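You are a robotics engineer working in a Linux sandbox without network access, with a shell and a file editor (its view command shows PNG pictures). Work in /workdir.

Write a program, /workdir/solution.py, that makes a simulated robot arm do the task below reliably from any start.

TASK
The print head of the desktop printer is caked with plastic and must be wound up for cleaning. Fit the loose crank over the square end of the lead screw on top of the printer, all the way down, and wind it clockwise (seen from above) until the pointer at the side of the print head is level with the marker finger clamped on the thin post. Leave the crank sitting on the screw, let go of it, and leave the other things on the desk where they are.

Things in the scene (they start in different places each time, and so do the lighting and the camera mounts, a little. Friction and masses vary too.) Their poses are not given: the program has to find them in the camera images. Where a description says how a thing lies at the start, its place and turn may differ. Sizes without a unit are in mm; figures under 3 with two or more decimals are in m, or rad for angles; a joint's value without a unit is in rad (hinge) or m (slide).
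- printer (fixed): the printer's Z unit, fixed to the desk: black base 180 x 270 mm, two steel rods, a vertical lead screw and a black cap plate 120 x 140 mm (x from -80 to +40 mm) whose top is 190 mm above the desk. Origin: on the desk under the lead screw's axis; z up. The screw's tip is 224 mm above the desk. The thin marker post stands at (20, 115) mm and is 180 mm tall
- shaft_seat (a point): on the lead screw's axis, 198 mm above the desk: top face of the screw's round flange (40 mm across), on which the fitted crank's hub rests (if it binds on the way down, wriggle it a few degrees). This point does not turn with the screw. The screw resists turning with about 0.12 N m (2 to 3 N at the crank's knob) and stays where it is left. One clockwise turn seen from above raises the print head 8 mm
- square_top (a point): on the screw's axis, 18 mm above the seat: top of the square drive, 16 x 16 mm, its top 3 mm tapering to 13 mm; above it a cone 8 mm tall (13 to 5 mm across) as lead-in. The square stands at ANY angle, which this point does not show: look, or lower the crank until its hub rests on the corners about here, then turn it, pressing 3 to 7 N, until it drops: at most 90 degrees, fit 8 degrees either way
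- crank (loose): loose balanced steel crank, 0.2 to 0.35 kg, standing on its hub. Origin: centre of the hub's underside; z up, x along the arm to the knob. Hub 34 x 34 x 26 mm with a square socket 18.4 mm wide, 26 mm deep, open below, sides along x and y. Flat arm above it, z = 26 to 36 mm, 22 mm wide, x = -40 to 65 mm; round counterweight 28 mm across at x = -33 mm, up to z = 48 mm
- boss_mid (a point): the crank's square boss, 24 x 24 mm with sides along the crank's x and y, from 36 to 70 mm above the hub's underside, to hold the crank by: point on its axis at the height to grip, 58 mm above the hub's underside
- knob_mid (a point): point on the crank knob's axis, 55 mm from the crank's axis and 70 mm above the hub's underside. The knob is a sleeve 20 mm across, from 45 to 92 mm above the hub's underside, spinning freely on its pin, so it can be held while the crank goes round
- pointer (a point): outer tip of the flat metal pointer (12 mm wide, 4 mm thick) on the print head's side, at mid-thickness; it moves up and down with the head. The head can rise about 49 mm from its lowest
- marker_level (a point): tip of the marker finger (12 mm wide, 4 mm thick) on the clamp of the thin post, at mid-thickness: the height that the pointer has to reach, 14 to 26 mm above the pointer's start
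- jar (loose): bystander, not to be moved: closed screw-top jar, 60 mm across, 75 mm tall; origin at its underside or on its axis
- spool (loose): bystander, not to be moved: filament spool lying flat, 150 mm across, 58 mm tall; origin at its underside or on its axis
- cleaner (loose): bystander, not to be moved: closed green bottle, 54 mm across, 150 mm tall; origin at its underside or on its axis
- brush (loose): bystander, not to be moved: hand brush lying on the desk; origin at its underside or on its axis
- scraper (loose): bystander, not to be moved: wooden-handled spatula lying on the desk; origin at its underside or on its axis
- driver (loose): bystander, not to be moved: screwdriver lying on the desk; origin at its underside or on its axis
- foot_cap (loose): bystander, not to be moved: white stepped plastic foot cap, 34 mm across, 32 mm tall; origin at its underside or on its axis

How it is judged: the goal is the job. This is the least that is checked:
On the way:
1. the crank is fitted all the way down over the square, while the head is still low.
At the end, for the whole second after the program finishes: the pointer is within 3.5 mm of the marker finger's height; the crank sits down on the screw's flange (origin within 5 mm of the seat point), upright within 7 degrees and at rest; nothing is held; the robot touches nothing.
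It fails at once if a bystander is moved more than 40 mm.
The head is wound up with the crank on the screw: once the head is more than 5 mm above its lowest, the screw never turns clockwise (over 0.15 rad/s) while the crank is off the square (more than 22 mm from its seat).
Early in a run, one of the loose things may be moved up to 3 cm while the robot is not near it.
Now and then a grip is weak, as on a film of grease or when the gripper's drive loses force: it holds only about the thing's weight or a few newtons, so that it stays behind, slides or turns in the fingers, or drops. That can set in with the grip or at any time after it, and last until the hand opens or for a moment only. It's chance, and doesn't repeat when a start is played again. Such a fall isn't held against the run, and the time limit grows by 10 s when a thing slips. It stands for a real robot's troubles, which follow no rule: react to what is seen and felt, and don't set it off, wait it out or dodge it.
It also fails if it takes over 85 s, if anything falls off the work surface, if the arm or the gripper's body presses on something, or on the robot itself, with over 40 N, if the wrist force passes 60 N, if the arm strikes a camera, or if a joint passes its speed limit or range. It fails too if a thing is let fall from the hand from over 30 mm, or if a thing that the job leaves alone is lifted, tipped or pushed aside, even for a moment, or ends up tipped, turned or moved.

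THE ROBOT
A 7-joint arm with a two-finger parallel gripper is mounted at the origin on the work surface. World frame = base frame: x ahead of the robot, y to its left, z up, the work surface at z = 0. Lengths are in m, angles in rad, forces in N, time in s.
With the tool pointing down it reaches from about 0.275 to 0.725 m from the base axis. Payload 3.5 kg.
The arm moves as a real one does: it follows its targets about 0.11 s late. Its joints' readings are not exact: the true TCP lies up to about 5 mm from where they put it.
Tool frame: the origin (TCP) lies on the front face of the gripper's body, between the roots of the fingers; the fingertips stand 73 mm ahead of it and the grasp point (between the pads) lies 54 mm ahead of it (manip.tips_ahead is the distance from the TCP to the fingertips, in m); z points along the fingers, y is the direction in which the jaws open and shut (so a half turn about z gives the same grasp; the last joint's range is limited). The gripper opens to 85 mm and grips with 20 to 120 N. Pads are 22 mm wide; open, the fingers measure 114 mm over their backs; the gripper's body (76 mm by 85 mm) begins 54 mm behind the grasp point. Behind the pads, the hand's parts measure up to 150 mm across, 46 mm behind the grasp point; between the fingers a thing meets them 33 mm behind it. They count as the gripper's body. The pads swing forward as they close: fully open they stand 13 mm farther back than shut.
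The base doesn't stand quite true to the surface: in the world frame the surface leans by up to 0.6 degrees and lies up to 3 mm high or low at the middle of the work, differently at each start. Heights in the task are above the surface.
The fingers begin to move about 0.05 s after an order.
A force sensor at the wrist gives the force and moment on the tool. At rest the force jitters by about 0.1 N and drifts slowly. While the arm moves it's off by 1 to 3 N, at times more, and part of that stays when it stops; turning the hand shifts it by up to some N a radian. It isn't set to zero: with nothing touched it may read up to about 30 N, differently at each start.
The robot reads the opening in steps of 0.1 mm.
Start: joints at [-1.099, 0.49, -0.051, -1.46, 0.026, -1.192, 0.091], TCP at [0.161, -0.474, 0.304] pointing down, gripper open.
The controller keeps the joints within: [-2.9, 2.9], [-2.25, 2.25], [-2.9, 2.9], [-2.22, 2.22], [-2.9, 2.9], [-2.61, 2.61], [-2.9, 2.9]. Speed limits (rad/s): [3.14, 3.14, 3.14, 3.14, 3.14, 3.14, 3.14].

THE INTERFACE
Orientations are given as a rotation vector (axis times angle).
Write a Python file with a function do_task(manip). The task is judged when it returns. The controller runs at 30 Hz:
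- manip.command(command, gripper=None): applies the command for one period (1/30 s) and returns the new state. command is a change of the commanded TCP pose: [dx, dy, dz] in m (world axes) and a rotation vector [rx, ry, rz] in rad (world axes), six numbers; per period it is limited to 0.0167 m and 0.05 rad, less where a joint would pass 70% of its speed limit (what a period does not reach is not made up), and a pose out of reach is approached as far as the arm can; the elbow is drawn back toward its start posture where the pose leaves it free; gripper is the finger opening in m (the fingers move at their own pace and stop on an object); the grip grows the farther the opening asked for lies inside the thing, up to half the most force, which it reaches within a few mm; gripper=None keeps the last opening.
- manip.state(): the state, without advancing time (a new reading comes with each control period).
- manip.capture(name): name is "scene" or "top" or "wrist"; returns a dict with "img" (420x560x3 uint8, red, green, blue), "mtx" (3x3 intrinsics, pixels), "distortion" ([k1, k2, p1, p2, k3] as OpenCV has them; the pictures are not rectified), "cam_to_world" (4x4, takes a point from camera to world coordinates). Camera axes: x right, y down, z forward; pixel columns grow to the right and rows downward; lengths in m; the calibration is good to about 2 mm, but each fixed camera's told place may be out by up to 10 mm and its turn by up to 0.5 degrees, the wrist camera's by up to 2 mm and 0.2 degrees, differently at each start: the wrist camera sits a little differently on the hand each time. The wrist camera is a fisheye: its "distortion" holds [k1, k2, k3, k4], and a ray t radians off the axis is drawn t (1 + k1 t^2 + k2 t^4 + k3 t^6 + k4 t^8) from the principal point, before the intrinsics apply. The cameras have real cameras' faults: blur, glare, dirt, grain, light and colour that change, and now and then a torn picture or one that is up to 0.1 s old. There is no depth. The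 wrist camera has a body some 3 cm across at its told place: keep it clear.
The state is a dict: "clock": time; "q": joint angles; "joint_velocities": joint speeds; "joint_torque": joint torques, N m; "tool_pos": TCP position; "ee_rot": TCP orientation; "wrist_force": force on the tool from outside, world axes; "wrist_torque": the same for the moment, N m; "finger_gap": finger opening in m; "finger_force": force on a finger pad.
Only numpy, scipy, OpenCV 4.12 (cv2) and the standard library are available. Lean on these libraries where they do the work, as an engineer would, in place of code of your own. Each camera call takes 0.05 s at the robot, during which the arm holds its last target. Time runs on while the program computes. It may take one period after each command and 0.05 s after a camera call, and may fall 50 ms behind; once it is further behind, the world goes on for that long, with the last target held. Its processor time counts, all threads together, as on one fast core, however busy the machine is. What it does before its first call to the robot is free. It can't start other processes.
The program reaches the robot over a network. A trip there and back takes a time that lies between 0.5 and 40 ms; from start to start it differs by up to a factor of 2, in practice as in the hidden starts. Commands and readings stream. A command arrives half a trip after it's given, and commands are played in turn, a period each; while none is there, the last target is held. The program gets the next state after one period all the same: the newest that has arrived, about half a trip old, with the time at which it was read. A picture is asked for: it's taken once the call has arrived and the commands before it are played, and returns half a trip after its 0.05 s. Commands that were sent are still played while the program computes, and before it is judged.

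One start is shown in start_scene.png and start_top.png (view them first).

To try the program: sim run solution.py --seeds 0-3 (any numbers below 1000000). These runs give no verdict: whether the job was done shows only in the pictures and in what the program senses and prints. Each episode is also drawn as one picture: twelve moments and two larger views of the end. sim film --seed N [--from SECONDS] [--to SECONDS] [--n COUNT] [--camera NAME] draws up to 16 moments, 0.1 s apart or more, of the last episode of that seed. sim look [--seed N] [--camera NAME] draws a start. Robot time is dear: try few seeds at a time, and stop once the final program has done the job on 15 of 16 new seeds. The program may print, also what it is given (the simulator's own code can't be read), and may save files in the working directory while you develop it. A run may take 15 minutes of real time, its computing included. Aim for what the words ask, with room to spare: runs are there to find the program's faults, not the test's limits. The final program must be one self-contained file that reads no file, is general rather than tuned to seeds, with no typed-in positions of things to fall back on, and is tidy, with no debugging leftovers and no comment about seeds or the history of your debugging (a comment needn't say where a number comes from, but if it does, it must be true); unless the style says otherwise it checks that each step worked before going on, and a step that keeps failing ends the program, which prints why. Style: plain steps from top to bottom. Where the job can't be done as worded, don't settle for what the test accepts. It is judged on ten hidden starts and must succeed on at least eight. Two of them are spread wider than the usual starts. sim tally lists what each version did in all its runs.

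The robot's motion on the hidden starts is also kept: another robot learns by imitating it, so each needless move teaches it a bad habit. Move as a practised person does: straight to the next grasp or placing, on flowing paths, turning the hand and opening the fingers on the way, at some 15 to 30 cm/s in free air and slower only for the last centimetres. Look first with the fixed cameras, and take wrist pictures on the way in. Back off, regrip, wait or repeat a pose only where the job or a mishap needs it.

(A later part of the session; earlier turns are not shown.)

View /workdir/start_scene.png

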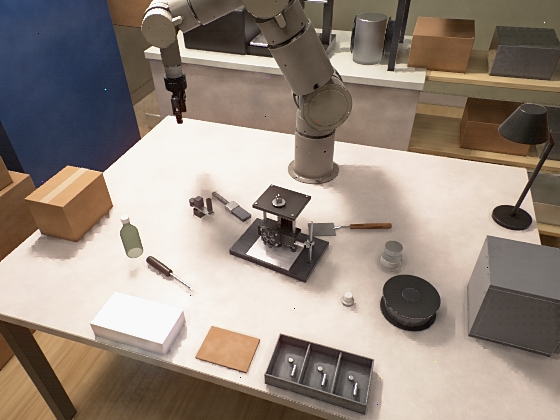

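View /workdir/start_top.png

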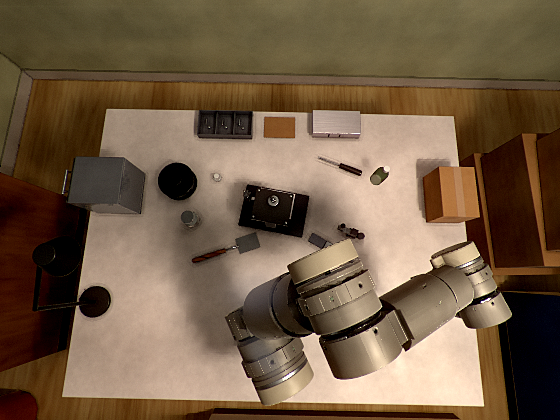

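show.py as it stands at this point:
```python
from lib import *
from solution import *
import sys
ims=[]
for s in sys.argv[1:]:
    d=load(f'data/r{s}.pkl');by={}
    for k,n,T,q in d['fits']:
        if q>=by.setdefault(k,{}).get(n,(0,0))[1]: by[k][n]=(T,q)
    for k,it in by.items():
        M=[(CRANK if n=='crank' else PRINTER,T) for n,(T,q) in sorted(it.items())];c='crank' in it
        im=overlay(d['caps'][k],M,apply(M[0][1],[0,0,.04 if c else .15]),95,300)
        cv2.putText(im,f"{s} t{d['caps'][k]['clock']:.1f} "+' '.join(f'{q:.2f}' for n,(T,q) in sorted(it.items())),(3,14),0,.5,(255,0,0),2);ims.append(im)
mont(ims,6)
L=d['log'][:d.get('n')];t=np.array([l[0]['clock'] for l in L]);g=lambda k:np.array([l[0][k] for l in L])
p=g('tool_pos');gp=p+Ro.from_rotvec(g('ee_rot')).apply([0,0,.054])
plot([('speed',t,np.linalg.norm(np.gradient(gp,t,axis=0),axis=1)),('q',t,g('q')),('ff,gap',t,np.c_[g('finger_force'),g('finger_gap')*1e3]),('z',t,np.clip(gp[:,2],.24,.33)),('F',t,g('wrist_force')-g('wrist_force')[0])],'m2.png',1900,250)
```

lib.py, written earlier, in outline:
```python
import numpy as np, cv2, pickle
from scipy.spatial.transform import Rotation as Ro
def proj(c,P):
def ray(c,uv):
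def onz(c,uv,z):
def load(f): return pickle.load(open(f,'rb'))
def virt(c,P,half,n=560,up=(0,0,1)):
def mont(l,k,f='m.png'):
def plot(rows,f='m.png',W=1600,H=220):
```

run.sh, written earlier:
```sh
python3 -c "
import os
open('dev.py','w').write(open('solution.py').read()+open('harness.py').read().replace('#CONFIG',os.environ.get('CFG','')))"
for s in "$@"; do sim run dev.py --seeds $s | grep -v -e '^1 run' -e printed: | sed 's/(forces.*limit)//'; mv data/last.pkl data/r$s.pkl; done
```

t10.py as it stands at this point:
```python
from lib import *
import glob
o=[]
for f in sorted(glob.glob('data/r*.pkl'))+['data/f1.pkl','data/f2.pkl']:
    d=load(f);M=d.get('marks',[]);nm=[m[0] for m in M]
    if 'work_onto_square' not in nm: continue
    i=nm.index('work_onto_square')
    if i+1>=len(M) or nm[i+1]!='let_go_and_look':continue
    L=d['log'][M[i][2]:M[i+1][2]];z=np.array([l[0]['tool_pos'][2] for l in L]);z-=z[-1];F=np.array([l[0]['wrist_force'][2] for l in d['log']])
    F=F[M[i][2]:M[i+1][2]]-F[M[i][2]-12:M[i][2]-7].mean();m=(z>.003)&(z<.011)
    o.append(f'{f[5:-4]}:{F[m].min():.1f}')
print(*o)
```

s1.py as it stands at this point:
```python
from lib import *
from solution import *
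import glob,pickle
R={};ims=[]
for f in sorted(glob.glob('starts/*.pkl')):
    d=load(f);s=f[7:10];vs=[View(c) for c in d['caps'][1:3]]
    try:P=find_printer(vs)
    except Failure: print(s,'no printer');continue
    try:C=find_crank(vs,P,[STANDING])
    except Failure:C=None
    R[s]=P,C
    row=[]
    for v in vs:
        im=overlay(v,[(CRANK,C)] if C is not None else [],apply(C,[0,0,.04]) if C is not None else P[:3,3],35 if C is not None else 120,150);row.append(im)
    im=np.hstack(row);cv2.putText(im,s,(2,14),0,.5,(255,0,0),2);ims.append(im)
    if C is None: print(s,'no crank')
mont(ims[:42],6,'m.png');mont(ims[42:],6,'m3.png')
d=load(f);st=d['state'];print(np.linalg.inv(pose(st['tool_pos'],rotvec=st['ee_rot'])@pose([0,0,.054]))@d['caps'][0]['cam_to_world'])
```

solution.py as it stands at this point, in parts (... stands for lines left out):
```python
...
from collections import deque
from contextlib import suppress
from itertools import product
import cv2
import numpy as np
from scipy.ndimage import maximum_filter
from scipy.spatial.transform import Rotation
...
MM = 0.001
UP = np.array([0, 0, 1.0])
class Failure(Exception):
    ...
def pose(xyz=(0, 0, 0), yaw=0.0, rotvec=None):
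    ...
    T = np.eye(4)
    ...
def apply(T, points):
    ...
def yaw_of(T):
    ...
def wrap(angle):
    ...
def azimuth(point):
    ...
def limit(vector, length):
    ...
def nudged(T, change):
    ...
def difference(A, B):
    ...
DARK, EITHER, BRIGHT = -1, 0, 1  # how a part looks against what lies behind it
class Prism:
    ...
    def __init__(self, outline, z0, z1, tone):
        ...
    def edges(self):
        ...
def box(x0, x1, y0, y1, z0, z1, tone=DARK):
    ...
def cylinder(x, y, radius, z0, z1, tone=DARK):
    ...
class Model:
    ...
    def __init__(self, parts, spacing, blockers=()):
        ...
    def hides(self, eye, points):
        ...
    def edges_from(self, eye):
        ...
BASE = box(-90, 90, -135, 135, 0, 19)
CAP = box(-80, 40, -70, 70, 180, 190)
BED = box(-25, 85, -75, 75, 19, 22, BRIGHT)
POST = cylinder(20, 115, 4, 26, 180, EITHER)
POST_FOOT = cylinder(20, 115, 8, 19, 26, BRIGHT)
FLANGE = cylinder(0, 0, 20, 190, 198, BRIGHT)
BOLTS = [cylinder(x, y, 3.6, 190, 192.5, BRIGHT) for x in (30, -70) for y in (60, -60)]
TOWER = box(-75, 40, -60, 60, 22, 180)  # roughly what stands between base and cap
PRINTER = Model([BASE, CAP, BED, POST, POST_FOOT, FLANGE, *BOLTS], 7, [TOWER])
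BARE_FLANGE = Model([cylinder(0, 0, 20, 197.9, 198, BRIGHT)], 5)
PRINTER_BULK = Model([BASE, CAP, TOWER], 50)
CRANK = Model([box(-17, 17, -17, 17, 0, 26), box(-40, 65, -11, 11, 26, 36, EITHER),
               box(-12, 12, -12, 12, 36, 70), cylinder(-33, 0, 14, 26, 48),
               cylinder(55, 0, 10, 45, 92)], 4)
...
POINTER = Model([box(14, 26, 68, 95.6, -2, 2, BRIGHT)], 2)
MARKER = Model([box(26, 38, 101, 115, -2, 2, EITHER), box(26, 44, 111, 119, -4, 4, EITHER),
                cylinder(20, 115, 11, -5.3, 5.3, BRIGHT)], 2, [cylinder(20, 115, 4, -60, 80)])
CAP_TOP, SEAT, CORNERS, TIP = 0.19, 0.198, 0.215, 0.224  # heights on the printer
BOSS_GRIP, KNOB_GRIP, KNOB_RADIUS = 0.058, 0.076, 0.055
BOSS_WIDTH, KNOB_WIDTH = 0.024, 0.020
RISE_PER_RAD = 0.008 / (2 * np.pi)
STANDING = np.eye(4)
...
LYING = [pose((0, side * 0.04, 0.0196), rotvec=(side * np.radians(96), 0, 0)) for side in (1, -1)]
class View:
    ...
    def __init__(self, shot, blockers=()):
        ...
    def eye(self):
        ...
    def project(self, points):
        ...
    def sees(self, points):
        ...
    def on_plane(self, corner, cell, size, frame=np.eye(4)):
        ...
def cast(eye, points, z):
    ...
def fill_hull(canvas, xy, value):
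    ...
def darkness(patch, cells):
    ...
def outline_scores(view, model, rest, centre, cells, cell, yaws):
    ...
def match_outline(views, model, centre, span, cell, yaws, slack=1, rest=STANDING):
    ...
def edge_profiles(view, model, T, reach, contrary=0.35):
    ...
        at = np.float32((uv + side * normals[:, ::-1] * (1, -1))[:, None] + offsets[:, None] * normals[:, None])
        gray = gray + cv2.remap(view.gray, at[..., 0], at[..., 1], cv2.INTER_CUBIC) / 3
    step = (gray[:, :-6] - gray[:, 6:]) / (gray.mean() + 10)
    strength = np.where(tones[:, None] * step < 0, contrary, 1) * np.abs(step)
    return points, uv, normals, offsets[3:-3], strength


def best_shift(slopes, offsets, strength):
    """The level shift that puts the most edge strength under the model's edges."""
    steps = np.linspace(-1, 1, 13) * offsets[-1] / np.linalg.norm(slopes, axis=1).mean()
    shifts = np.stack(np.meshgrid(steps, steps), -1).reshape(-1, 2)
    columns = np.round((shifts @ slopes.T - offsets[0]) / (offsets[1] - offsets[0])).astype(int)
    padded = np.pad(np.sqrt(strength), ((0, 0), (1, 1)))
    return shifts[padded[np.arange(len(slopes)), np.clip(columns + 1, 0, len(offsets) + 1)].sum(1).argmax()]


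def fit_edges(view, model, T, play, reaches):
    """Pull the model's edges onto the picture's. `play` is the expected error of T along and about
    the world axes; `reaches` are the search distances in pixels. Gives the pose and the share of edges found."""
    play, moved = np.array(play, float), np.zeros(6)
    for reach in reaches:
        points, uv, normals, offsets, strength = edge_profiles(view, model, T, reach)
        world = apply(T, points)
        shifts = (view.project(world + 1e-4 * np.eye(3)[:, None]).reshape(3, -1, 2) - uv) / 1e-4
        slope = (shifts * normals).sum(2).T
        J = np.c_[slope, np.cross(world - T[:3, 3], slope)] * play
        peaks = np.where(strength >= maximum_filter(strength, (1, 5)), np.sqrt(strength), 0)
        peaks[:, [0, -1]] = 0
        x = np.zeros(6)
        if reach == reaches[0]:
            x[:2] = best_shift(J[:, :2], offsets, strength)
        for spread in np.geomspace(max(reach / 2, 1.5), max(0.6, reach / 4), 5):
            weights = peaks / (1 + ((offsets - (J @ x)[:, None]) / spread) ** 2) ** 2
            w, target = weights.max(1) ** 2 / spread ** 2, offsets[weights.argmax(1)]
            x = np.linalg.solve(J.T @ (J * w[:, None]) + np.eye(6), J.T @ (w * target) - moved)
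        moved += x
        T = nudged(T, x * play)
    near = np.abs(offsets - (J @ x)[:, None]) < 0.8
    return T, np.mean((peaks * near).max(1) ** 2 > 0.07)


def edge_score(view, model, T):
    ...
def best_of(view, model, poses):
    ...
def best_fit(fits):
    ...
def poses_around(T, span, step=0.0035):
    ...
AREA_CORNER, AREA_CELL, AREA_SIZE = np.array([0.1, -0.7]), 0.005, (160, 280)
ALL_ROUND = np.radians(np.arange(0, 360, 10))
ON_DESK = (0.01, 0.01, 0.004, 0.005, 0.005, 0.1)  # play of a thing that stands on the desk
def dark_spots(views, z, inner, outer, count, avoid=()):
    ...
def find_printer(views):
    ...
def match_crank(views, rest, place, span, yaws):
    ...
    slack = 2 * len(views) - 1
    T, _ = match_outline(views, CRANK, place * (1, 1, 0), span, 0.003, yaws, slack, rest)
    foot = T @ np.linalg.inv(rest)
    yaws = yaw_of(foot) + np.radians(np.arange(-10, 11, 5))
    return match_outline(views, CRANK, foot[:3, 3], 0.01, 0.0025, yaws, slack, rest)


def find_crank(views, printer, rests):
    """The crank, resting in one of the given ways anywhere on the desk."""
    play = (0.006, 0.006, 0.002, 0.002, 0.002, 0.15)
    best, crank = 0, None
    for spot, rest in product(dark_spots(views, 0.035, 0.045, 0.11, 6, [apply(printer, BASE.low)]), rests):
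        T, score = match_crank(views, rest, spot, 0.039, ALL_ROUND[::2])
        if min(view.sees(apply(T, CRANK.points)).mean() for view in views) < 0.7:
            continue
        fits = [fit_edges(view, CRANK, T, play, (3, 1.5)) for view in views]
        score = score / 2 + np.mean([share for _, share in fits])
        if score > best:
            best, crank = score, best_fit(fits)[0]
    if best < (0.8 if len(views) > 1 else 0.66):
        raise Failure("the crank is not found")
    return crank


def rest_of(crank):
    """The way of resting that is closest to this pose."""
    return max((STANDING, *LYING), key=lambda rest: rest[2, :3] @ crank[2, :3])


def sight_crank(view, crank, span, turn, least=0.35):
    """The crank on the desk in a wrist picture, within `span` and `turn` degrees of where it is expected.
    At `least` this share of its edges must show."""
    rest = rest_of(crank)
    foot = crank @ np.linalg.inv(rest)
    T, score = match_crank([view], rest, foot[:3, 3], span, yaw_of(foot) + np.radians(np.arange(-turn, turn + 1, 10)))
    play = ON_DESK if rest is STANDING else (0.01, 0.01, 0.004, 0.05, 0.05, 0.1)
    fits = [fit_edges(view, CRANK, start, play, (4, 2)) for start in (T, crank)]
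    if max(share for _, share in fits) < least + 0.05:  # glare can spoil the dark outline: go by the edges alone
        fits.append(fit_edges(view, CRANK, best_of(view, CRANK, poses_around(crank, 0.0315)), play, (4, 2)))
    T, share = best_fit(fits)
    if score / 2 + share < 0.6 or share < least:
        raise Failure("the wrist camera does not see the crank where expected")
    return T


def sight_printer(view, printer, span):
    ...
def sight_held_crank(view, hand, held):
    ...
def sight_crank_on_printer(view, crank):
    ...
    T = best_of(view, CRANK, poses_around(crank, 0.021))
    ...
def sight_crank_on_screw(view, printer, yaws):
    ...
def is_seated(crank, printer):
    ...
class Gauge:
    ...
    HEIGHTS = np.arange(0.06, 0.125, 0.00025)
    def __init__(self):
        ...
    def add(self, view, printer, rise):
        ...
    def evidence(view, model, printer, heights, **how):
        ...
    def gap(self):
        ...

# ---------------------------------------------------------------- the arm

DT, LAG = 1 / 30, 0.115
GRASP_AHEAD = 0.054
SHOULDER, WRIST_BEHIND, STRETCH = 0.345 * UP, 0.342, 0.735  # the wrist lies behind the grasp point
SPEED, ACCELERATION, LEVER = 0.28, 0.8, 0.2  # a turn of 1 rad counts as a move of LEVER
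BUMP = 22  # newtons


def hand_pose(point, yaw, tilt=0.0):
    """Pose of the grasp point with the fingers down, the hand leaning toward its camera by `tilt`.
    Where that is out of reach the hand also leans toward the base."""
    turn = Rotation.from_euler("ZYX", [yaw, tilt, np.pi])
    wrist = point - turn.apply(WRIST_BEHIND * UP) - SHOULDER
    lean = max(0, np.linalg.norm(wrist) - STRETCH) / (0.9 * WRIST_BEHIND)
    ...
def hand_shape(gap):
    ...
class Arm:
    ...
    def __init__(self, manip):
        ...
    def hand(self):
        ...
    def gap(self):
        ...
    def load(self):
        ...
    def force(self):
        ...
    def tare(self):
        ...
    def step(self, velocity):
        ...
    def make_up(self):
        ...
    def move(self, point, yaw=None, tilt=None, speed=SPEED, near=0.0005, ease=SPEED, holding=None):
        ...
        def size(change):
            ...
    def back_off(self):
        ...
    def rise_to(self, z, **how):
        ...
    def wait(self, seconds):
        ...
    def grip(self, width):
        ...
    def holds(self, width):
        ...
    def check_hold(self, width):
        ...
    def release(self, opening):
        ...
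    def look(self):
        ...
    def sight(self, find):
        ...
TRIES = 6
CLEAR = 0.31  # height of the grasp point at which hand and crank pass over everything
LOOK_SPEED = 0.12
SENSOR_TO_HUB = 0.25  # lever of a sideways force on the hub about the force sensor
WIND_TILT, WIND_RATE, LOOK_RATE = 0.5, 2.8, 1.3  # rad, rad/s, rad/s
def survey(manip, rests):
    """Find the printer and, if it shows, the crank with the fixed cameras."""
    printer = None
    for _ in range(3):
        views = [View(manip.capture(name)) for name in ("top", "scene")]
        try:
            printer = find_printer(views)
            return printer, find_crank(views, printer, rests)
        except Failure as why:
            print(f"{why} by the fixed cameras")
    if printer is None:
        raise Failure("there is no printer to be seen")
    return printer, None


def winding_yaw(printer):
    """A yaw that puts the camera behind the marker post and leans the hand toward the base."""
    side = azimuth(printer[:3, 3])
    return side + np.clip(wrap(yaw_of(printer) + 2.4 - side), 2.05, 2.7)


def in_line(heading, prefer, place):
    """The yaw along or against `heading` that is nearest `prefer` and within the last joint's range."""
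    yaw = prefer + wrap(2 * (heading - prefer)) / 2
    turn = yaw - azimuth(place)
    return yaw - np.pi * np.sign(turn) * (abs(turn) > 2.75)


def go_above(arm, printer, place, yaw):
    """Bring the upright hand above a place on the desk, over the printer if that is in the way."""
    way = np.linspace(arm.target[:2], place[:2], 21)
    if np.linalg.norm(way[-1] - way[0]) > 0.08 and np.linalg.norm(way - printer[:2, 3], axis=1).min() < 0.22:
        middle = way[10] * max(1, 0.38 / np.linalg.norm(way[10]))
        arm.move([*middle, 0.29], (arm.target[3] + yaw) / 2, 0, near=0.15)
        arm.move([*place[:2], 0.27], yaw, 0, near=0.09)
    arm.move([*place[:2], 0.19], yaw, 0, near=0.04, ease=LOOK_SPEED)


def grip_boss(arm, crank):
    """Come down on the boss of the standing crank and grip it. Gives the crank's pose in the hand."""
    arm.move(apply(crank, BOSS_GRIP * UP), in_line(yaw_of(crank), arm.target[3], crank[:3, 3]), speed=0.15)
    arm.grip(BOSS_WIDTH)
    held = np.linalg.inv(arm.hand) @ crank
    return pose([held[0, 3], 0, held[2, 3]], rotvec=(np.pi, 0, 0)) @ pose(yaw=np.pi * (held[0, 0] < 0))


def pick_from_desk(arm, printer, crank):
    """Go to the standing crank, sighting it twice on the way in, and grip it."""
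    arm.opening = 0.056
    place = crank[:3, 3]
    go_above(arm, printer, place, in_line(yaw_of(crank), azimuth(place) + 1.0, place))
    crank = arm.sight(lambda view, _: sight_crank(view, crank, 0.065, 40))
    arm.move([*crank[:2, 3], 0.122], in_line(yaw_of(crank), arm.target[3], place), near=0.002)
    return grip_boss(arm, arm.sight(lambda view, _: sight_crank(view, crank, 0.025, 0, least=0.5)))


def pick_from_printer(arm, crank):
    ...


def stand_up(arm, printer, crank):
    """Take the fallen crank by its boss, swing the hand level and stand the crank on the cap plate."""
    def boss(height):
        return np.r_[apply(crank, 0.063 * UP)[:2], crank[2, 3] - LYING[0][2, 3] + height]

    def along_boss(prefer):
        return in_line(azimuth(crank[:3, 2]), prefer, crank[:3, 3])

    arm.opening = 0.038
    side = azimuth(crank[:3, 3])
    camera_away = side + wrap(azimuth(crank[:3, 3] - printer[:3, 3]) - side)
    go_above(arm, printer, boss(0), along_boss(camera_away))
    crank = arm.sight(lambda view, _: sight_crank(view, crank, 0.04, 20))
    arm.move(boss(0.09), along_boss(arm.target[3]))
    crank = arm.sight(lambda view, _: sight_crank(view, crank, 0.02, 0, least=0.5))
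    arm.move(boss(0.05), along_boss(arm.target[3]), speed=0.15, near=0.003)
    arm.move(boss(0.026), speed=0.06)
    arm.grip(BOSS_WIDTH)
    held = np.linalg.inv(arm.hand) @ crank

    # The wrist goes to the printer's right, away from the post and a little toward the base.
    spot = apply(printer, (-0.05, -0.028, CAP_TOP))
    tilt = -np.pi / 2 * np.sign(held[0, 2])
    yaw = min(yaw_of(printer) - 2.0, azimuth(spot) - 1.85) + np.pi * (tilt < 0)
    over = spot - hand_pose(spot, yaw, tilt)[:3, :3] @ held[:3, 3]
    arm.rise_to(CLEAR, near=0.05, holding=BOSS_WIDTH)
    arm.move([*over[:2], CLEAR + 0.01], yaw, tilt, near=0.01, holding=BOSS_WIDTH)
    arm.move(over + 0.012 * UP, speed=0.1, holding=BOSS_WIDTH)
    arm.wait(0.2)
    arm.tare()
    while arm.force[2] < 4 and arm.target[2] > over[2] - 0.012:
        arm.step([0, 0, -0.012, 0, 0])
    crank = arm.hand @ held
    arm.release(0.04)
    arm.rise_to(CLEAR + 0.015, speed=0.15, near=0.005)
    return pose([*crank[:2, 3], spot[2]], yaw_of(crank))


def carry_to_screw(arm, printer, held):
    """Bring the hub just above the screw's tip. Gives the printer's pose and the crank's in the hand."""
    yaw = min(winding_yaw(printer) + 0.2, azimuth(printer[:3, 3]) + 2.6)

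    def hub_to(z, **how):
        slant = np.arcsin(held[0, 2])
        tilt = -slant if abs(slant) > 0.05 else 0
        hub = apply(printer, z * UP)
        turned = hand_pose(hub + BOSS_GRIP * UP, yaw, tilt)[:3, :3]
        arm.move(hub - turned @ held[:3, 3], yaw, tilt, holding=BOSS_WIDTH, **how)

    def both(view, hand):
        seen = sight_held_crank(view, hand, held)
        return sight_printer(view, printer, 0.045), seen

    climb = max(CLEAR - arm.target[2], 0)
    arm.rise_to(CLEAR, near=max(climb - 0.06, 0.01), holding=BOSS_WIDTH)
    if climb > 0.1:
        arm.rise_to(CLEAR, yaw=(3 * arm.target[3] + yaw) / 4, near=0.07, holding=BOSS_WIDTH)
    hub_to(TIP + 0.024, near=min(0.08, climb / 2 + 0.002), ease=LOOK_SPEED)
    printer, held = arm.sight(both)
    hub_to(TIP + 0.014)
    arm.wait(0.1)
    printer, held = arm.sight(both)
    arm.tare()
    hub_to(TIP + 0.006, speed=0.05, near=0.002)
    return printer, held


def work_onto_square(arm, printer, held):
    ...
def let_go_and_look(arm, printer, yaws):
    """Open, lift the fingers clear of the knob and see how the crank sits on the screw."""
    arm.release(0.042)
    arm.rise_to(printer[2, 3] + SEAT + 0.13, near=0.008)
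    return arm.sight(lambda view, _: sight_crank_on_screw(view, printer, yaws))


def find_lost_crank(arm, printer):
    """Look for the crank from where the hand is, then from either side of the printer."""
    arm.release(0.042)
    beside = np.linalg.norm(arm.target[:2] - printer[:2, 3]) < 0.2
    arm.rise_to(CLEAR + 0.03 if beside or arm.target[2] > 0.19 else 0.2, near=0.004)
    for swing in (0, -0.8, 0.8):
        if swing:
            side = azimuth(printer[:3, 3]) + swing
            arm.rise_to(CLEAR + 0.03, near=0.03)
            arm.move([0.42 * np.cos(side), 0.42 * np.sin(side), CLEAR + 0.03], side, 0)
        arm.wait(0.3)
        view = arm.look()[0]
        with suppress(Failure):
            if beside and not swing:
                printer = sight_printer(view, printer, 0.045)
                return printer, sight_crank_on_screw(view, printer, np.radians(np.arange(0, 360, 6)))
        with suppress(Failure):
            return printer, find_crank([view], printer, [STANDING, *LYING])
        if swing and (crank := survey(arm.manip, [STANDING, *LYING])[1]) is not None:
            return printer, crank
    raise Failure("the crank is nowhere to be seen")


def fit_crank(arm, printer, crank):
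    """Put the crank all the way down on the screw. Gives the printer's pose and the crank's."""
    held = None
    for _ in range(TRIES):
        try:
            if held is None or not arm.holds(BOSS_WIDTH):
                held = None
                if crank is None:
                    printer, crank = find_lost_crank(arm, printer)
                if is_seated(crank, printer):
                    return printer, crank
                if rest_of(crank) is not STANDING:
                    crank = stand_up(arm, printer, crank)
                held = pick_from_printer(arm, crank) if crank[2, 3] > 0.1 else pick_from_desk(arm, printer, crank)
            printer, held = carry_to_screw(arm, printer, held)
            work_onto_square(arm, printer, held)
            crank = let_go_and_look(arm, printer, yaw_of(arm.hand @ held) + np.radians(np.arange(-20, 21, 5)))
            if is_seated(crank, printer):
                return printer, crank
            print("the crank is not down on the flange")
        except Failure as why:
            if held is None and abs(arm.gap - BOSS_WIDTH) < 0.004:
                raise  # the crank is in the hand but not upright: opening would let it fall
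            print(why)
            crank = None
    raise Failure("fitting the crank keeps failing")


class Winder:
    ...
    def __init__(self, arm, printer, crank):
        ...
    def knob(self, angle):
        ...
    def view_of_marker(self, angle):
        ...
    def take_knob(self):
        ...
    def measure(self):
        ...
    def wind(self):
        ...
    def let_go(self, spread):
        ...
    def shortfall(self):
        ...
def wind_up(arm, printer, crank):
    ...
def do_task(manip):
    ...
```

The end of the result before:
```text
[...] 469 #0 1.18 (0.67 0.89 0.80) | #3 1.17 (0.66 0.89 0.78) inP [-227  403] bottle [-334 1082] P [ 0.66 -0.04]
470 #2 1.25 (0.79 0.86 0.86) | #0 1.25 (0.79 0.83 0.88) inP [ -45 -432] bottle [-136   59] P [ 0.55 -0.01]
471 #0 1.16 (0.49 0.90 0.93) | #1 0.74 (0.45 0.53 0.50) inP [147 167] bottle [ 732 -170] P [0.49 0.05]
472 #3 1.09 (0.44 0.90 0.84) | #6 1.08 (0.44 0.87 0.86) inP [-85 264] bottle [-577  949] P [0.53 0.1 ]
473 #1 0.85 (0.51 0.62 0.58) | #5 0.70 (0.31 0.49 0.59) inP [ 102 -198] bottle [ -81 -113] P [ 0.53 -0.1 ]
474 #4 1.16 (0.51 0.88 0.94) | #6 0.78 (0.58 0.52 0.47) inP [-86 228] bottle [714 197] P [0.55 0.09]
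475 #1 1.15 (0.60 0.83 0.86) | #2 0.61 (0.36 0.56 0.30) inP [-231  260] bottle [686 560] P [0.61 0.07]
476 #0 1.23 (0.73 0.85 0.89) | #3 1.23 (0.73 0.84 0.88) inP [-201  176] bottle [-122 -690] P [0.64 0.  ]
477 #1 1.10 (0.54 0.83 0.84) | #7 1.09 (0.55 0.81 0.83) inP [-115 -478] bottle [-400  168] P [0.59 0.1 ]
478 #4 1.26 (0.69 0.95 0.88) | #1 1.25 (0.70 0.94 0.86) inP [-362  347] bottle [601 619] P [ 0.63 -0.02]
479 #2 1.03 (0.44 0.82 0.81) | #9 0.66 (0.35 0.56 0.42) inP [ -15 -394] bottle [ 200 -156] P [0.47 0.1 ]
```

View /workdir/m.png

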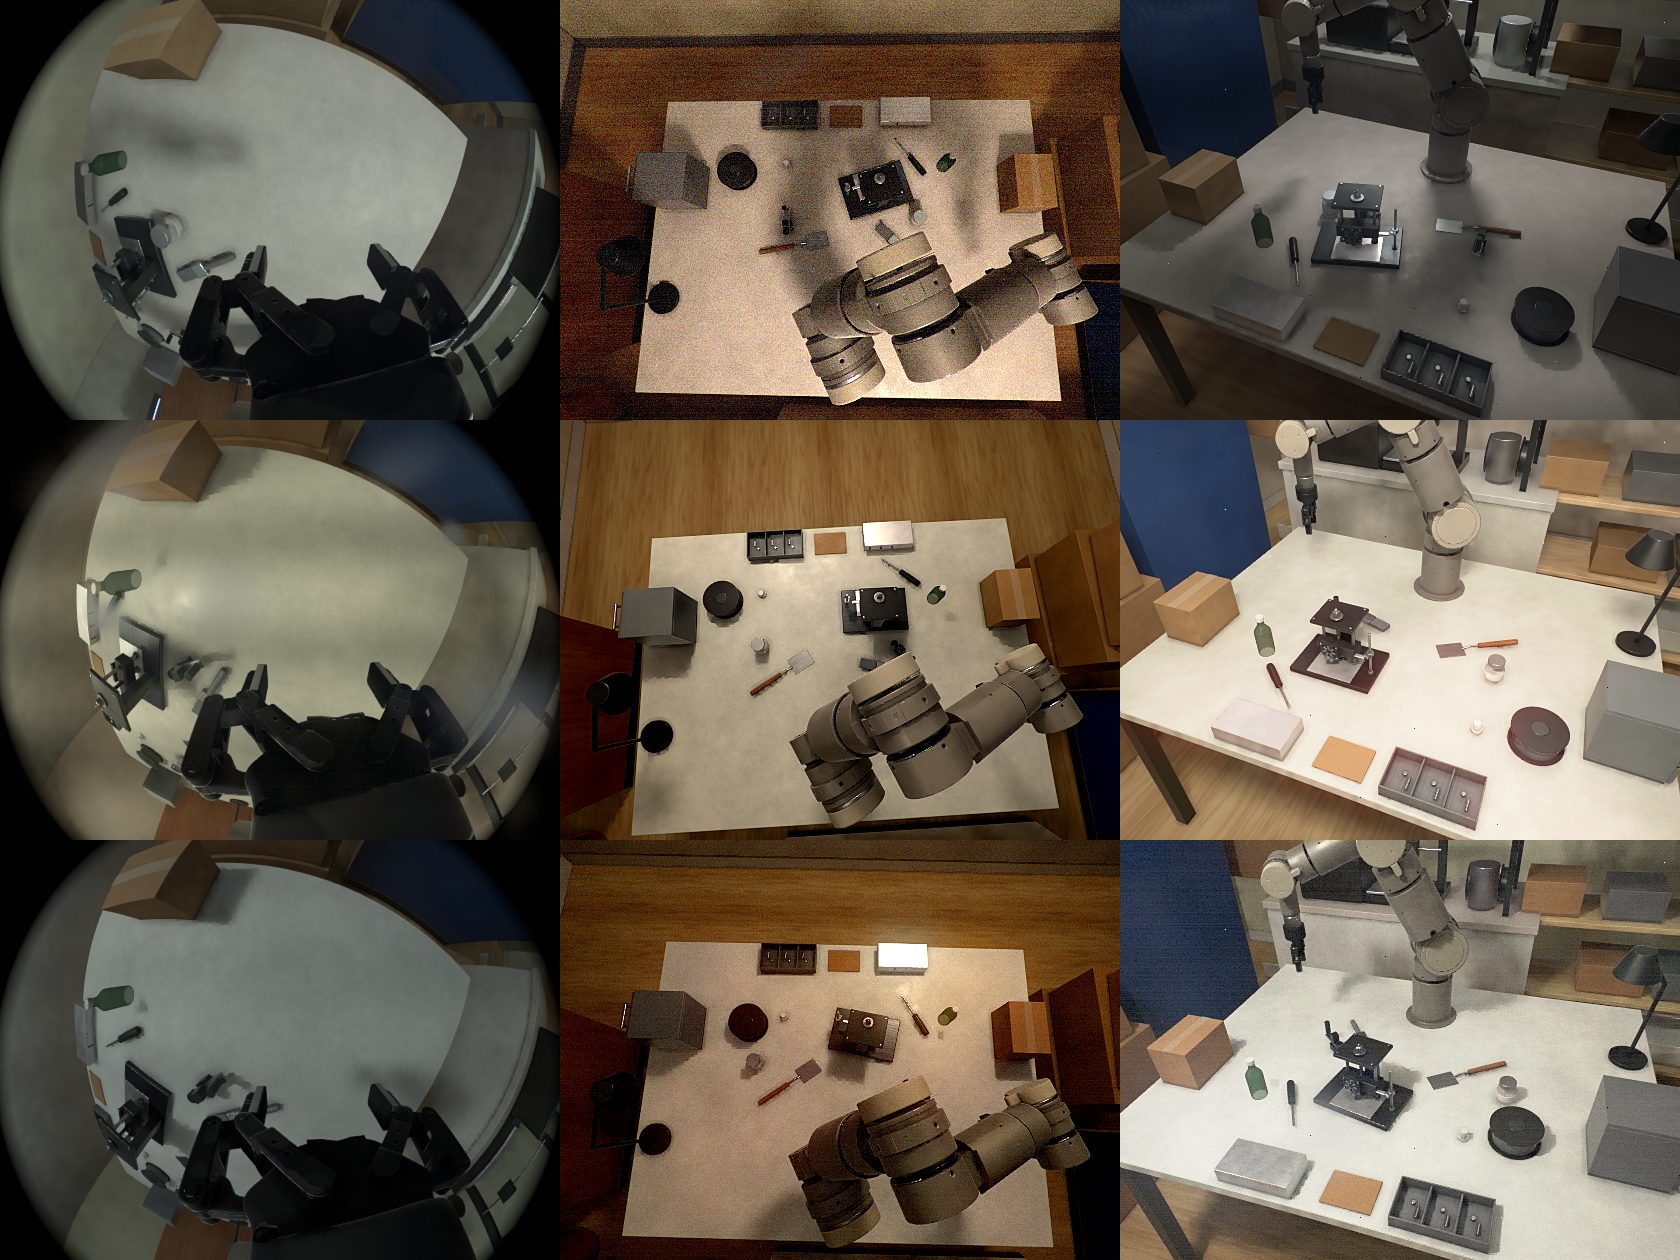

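```bash
cd /workdir && cat solution.py > yawtest.py && cat >> yawtest.py <<'E'
def do_task(m):
    np.set_printoptions(precision=2,suppress=True)
    arm=Arm(m);p=np.array([.35,-.12,.3]);a=azimuth(p)
    for t in (2.6,2.9,3.05,3.2):
        arm.move(p,a+t);arm.wait(.4);print(t,wrap(yaw_of(arm.hand)-a-t).round(3),(arm.hand[:3,3]-p)*1e3,arm.hand[:3,2],np.array(arm.state['q']))
E
sim run yawtest.py --seeds 406 | grep -v drawn; CFG="TRUTH=False
TRIES=3" bash run.sh 405 | tail -4; python3 show.py 405
```

View /workdir/m.png

```text
seed 406: ran (7.3 s)
  peaks (forces smoothed over 0.04 s; joint_speed as a share of its limit): {'wrist_N': 1.44, 'joint_speed': 0.61}
  printed:
    2.6 -0.003 [-0.6  -2.67  2.2 ] [-0.    0.01 -1.  ] [-0.34  0.09  0.16 -1.83 -0.01 -1.23 -2.44]
    2.9 -0.002 [-0.3  -2.05  1.91] [-0.01  0.   -1.  ] [-0.29  0.1   0.11 -1.82 -0.01 -1.23 -2.74]
    3.05 -0.003 [ 0.05 -1.4   1.5 ] [-0.  0. -1.] [-0.33  0.09  0.16 -1.83 -0.01 -1.22 -2.88]
    3.2 -0.055 [10.16 12.75 -1.8 ] [-0.01 -0.01 -1.  ] [-0.63 -0.    0.55 -1.95 -0.02 -1.2  -2.89]
1 run
    stopped: fitting the crank keeps failing
    survey@0.0 fit_crank@0.0 pick_from@0.0 find_lost@6.1 pick_from@7.4 find_lost@10.7 pick_from@12.0 end@14.5
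    shares c0.55 c0.40 c0.43 c0.54 c0.46 c0.48 c0.46 c0.53 c0.47 c0.49 c0.40 c0.39 c0.39 gaps None bare None
seed 405 drawn, picture: /workdir/pics/film_205_405.png
```

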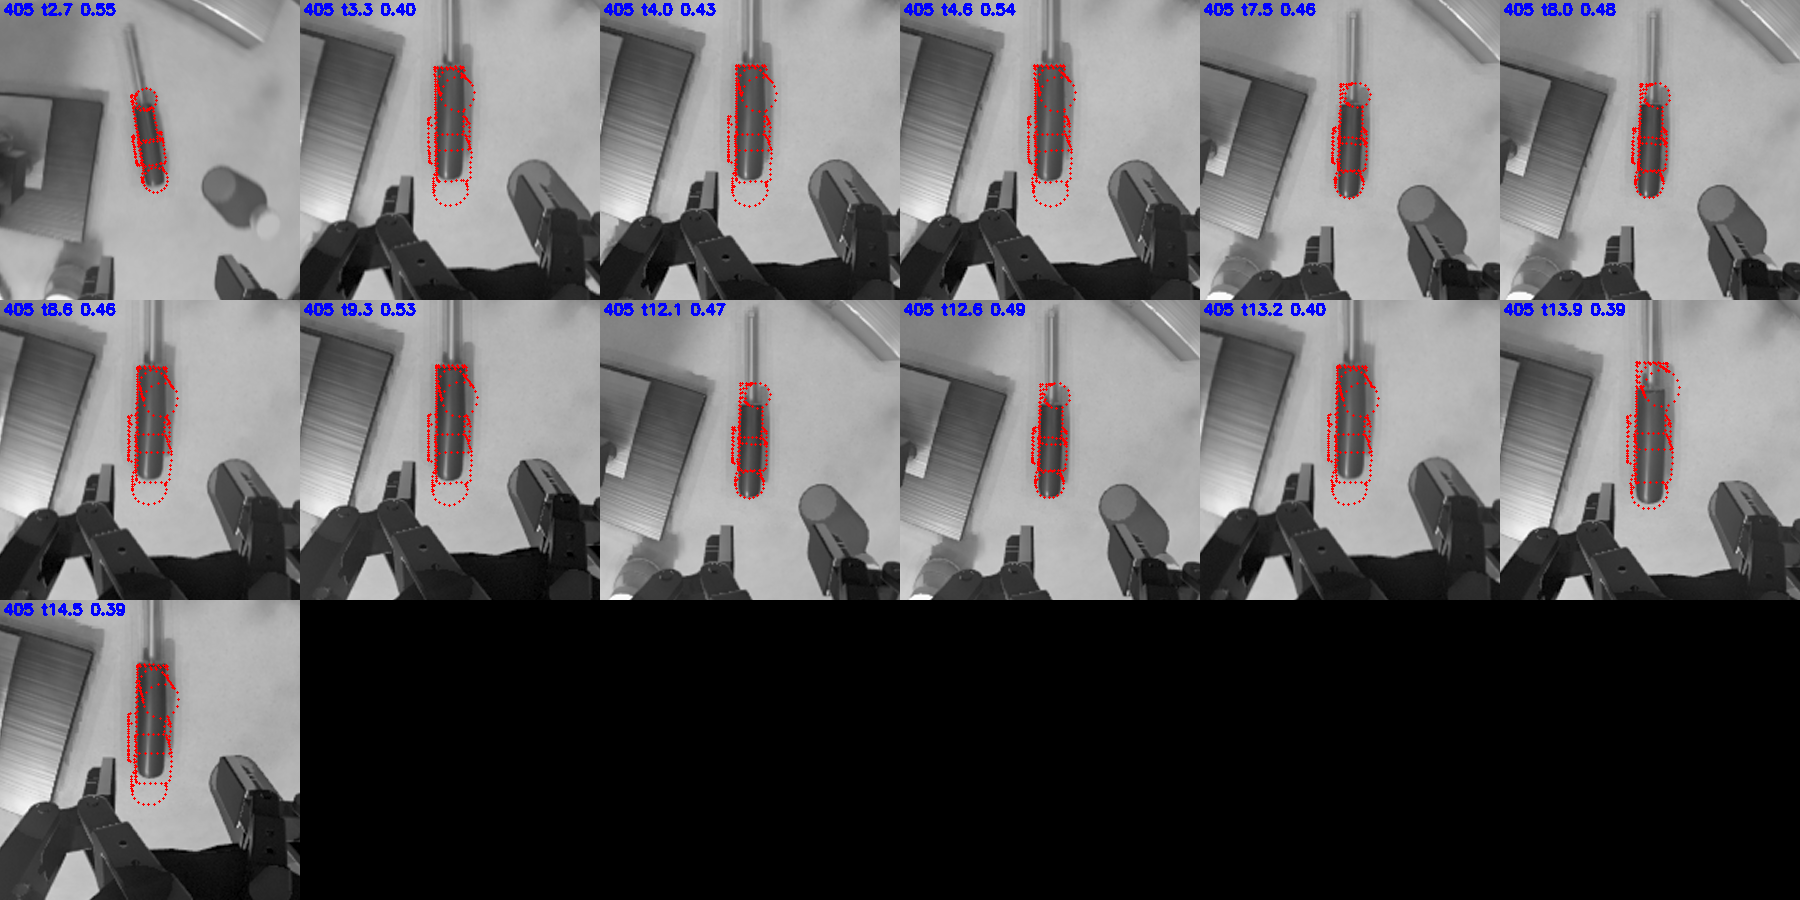

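```bash
cd /workdir && cat > t11.py <<'E'
from lib import *
from solution import *
import glob
H=lambda s:pose(s['tool_pos'],rotvec=s['ee_rot'])@pose([0,0,.054])
def meas(v,T):
    p,uv,n,off,st=edge_profiles(v,CRANK,T,2)
    pk=np.where(st>=maximum_filter(st,(1,5)),st,0);pk[:,[0,-1]]=0
    ok=(pk*(np.abs(off)<.8)).max(1)>.07
    ax=v.project(apply(T,p+[.001,0,0]))-uv;ax/=np.linalg.norm(ax,axis=1)[:,None];cr=np.abs((ax*n).sum(1))>.4
    return ok.mean(),ok[cr].mean()
if __name__=='__main__':
  for f in sorted(glob.glob('data/r*.pkl')):
    d=load(f);M=d.get('marks',[]);nm=[m[0] for m in M]
    if 'pick_from_desk' not in nm: continue
    mount=np.linalg.inv(H(d['log'][0][0]))@d['caps'][0]['cam_to_world'];i=nm.index('pick_from_desk');t1=M[i+1][1] if '405' not in f else 99;o=[]
    for k in sorted({x[0] for x in d['fits'] if d['caps'][x[0]]['clock']<t1}):
        T=max((x for x in d['fits'] if x[0]==k),key=lambda x:x[3])[2];c=d['caps'][k]
        o.append('%.2f/%.2f'%meas(View(c,[(hand_shape(.056),c['cam_to_world']@np.linalg.inv(mount))]),T))
    s=d['log'][M[i+1][2]-1][0];print(f[5:-4],*o,'  q7 offset %.2f turn %.2f'%(wrap(yaw_of(H(s))-azimuth(s['tool_pos'])+s['q'][6]),wrap(yaw_of(H(s))-azimuth(s['tool_pos']))))
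E
python3 t11.py
```

```text
r0 0.66/0.70 0.80/0.68   q7 offset 0.24 turn 0.50
r10 0.69/0.57 0.87/0.84   q7 offset 0.25 turn 1.32
r100 0.63/0.52 0.66/0.61   q7 offset 0.22 turn 2.00
r101 0.63/0.58 0.91/0.82   q7 offset 0.16 turn 0.20
r102 0.64/0.60 0.77/0.68   q7 offset 0.28 turn 2.05
r103 0.77/0.76 0.85/0.76   q7 offset 0.23 turn 2.18
r104 0.44/0.45 0.71/0.51   q7 offset 0.25 turn 2.53
r105 0.38/0.42 0.82/0.84 0.79/0.80   q7 offset 0.25 turn 0.90
r106 0.67/0.76 0.86/0.76   q7 offset 0.22 turn 0.18
r107 0.75/0.63 0.62/0.44   q7 offset 0.23 turn 1.06
r108 0.51/0.49 0.74/0.80   q7 offset 0.19 turn -0.39
r11 0.66/0.59 0.65/0.43   q7 offset 0.28 turn 1.56
r110 0.57/0.49 0.80/0.70   q7 offset 0.18 turn -0.09
r111 0.72/0.70 0.92/0.86   q7 offset 0.27 turn 1.89
r113 0.67/0.60 0.80/0.68   q7 offset 0.24 turn 1.67
r114 0.46/0.49 0.82/0.92   q7 offset 0.28 turn 1.92
r115 0.55/0.25 0.84/0.78   q7 offset 0.24 turn 1.42
r12 0.62/0.61 0.83/0.82   q7 offset 0.23 turn -0.57
r13 0.74/0.81 0.73/0.66   q7 offset 0.29 turn 2.25
r14 0.76/0.68 0.80/0.80   q7 offset 0.28 turn 1.66
r15 0.74/0.74 0.64/0.60   q7 offset 0.28 turn 1.91
r2 0.41/0.43 0.74/0.75 0.70/0.81   q7 offset 0.21 turn 1.83
r3 0.47/0.55 0.83/0.73   q7 offset 0.25 turn -0.12
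r302 0.71/0.48 0.80/0.66   q7 offset 0.23 turn 1.46
r305 0.48/0.50 0.57/0.63   q7 offset 0.25 turn 1.55
r306 0.52/0.53 0.71/0.57   q7 offset 0.19 turn -0.23
r4 0.65/0.55 0.72/0.57   q7 offset 0.27 turn 1.63
r405 0.55/0.33 0.45/0.28 0.44/0.27 0.57/0.30 0.47/0.23 0.48/0.27 0.48/0.26 0.55/0.22 0.48/0.23 0.49/0.22 0.41/0.22 0.40/0.16 0.42/0.31   q7 offset 0.23 turn 1.10
r6 0.58/0.47 0.69/0.51   q7 offset 0.21 turn 0.81
r7 0.75/0.61 0.86/0.79   q7 offset 0.22 turn 1.39
r8 0.62/0.53 0.83/0.71   q7 offset 0.26 turn 2.02
r9 0.70/0.66 0.83/0.76   q7 offset 0.26 turn 0.50
```

```bash
cd /workdir && cp solution.py solution_prev.py && python3 - <<'E'
s=open('solution.py').read()
def sub(a,b):
    global s
    assert s.count(a)==1,a
    s=s.replace(a,b)
def between(a,b,new):
    global s
    i=s.index(a);j=s.index(b,i);s=s[:i]+new+s[j:]
sub('''        peaks = np.where(strength >= maximum_filter(strength, (1, 5)), np.sqrt(strength), 0)
        peaks[:, [0, -1]] = 0
        x = np.zeros(6)
''','''        peaks, x = edge_peaks(strength), np.zeros(6)
''')
sub('''    near = np.abs(offsets - (J @ x)[:, None]) < 0.8
    return T, np.mean((peaks * near).max(1) ** 2 > 0.07)
''','''    return T, share_found(peaks, offsets - (J @ x)[:, None])
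''')
sub('''def best_shift(''','''def edge_peaks(strength):
    peaks = np.where(strength >= maximum_filter(strength, (1, 5)), np.sqrt(strength), 0)
    peaks[:, [0, -1]] = 0
    return peaks


def share_found(peaks, misses):
    """The share of the edge points that have a clear peak within a pixel."""
    return np.mean((peaks * (np.abs(misses) < 0.8)).max(1) ** 2 > 0.07)


def best_shift(''')
between('def find_crank(','def rest_of','''def crosswise_share(view, crank):
    """The share of the crank's crosswise edges that show: a tool's handle matches only the lengthwise ones."""
    points, uv, normals, offsets, strength = edge_profiles(view, CRANK, crank, 2)
    along = view.project(apply(crank, points + (MM, 0, 0))) - uv
    crosswise = np.abs((along * normals).sum(1)) >= 0.4 * np.linalg.norm(along, axis=1)
    return share_found(edge_peaks(strength[crosswise]), offsets) if crosswise.any() else 0


def find_crank(views, printer, rests):
    """The crank, resting in one of the given ways anywhere on the desk."""
    play = (0.006, 0.006, 0.002, 0.002, 0.002, 0.15)
    best, crank = 0, None
    for spot, rest in product(dark_spots(views, 0.035, 0.045, 0.11, 14 // len(rests), [apply(printer, BASE.low)]), rests):
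        T, score = match_crank(views, rest, spot, 0.039, ALL_ROUND[::2])
        if min(view.sees(apply(T, CRANK.points)).mean() for view in views) < 0.7:
            continue
        fits = [fit_edges(view, CRANK, T, play, (3, 1.5)) for view in views]
        score = score / 2 + np.mean([share + crosswise_share(view, T) for view, (T, share) in zip(views, fits)]) / 2
        if score > best:
            best, crank = score, best_fit(fits)[0]
        if best > 1.05:
            break
    LOG.append(best)
    if best < (0.92 if len(views) > 1 else 0.66):
        raise Failure("the crank is not found")
    return crank


LOG = []
''')
sub("    if score / 2 + share < 0.6 or share < least:","    if score / 2 + share < 0.6 or share < least or crosswise_share(view, T) < least - 0.13:")
between('def in_line(','def go_above','''def in_line(heading, prefer, place):
    """The yaw along or against `heading` that is nearest `prefer`, as far as the last joint allows."""
    side = azimuth(place)
    return side + np.clip(prefer + wrap(2 * (heading - prefer)) / 2 - side, *TURN_RANGE)


def room(printer, point):
    """Level distance from a point to the printer's cap plate or post."""
    xy = apply(np.linalg.inv(printer), point)[:2]
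    return min(np.linalg.norm(xy - np.clip(xy, part.low[:, :2].min(0), part.low[:, :2].max(0))) for part in (CAP, POST))


def grip_yaw(arm, printer, heading, prefer, place):
    """A yaw in line with `heading`: the preferred way round, unless the camera or the last joint forbids it."""
    def drawback(yaw):
        camera = hand_pose(place, yaw) @ arm.mount
        return 30 * max(0.055 - room(printer, camera[:3, 3]), 0) + round(abs(np.sin(yaw - heading)), 2)

    return min((in_line(heading, prefer + turn, place) for turn in (0, -np.pi, np.pi)), key=drawback)


''')
sub("BUMP = 22  # newtons\n","BUMP = 22  # newtons\nTURN_RANGE = -2.6, 3.04  # the hand's yaw, counted from straight outward, that the last joint allows\n")
sub("go_above(arm, printer, place, in_line(yaw_of(crank), azimuth(place) + 1.0, place))","go_above(arm, printer, place, grip_yaw(arm, printer, yaw_of(crank), azimuth(place) + 1.0, place))")
sub("    go_above(arm, printer, boss(0), along_boss(camera_away))","    go_above(arm, printer, boss(0), grip_yaw(arm, printer, azimuth(crank[:3, 2]), camera_away, boss(0)))")
sub('''    def along_boss(prefer):
        return in_line(azimuth(crank[:3, 2]), prefer, crank[:3, 3])''','''    def along_boss():
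        return in_line(azimuth(crank[:3, 2]), arm.target[3], crank[:3, 3])''')
s=s.replace("along_boss(arm.target[3])","along_boss()")
sub('''    arm.rise_to(CLEAR, near=max(climb - 0.06, 0.01), holding=BOSS_WIDTH)
    if climb > 0.1:
''','''    cramped = room(printer, arm.target[:3]) < 0.1  # then the hand turns only above the cap plate
    arm.rise_to(CLEAR, near=max(min(climb - 0.06, 0.05 if cramped else 1), 0.01), holding=BOSS_WIDTH)
    if climb > 0.1 and not cramped:
''')
sub('''    printer = None
    for _ in range(3):''','''    printer = None
    for _ in range(2):''')
sub('''def find_lost_crank(arm, printer):
    """Look for the crank from where the hand is, then from either side of the printer."""
    arm.release(0.042)
    beside = np.linalg.norm(arm.target[:2] - printer[:2, 3]) < 0.2
    arm.rise_to(CLEAR + 0.03 if beside or arm.target[2] > 0.19 else 0.2, near=0.004)
    for swing in (0, -0.8, 0.8):
        if swing:
            side = azimuth(printer[:3, 3]) + swing
            arm.rise_to(CLEAR + 0.03, near=0.03)
            arm.move([0.42 * np.cos(side), 0.42 * np.sin(side), CLEAR + 0.03], side, 0)
        arm.wait(0.3)
        view = arm.look()[0]
        with suppress(Failure):
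            if beside and not swing:
''','''def search_for_crank(arm, printer, swings):
    """Look for the crank from places swung about the base to the printer's sides; 0 is where the hand is."""
    beside = np.linalg.norm(arm.target[:2] - printer[:2, 3]) < 0.2
    for swing in swings:
        if swing:
            side = azimuth(printer[:3, 3]) + swing
            arm.rise_to(CLEAR + 0.03, near=0.1)
            arm.move([0.42 * np.cos(side), 0.42 * np.sin(side), CLEAR + 0.03], side, 0)
        else:
            arm.release(0.042)
            arm.rise_to(CLEAR + 0.03 if beside or arm.target[2] > 0.19 else 0.2, near=0.004)
        arm.wait(0.25)
        view = arm.look()[0]
        with suppress(Failure):
            if beside and not swing:
''')
sub('''    held = None
    for _ in range(TRIES):
        try:
            if held is None''','''    held = None
    for attempt in range(TRIES):
        try:
            if held is None''')
sub('''                if crank is None:
                    printer, crank = find_lost_crank(arm, printer)
''','''                if crank is None:  # lost, or at the start hidden between the printer and the robot
                    printer, crank = search_for_crank(arm, printer, (0, -0.8, 0.8) if attempt else (-0.4, 0.8))
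''')
open('solution.py','w').write(s)
h=open('harness.py').read();open('harness.py','w').write(h.replace('find_lost_crank','search_for_crank'))
E
cat > s3.py <<'E'
from lib import *
from solution import *
import solution as N,glob,pickle,time
F=pickle.load(open('found.pkl','rb'));tr=[];fa=[];wt=[];wf=[];ts=[]
fc=N.dark_spots
for f in sorted(glob.glob('starts/*.pkl')):
    d=load(f);s=f[7:10];C0=F[s][1]
    for k in (1,3):
        vs=[View(c) for c in d['caps'][k:k+2]]
        try:P=find_printer(vs)
        except Failure: print(s,'no printer');continue
        t=time.time()
        try:C=find_crank(vs,P,[STANDING]);e=np.abs(difference(C,C0)*[1,1,1,.05,.05,.05]).max()
        except Failure:e=9
        ts.append(time.time()-t);tr.append(LOG[-1])
        if e>.015 or LOG[-1]<1:print(s,k,round(e,3),round(LOG[-1],2))
    N.dark_spots=lambda v,z,i,o,c,avoid=():fc(v,z,i,o,c,[*avoid,apply(C0,box(-120,120,-120,120,0,1).low)])
    try:find_crank(vs,P,[STANDING])
    except Failure:pass
    fa.append(LOG[-1]);N.dark_spots=fc
print('false',np.sort(fa)[-8:].round(2),'time',np.percentile(ts,[50,90,100]))
E
python3 s3.py; awk 'length>120' solution.py
```

```text
406 1 9 0.59
406 3 9 0.58
409 1 0.0 0.96
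409 3 0.0 0.98
461 1 0.0 0.95
461 3 0.0 0.96
464 1 0.0 0.99
473 1 9 0.79
473 3 9 0.75
false [0.79 0.79 0.8  0.8  0.81 0.82 0.83 0.83] time [0.1241 0.7775 0.8611]
    for spot, rest in product(dark_spots(views, 0.035, 0.045, 0.11, 14 // len(rests), [apply(printer, BASE.low)]), rests):
```

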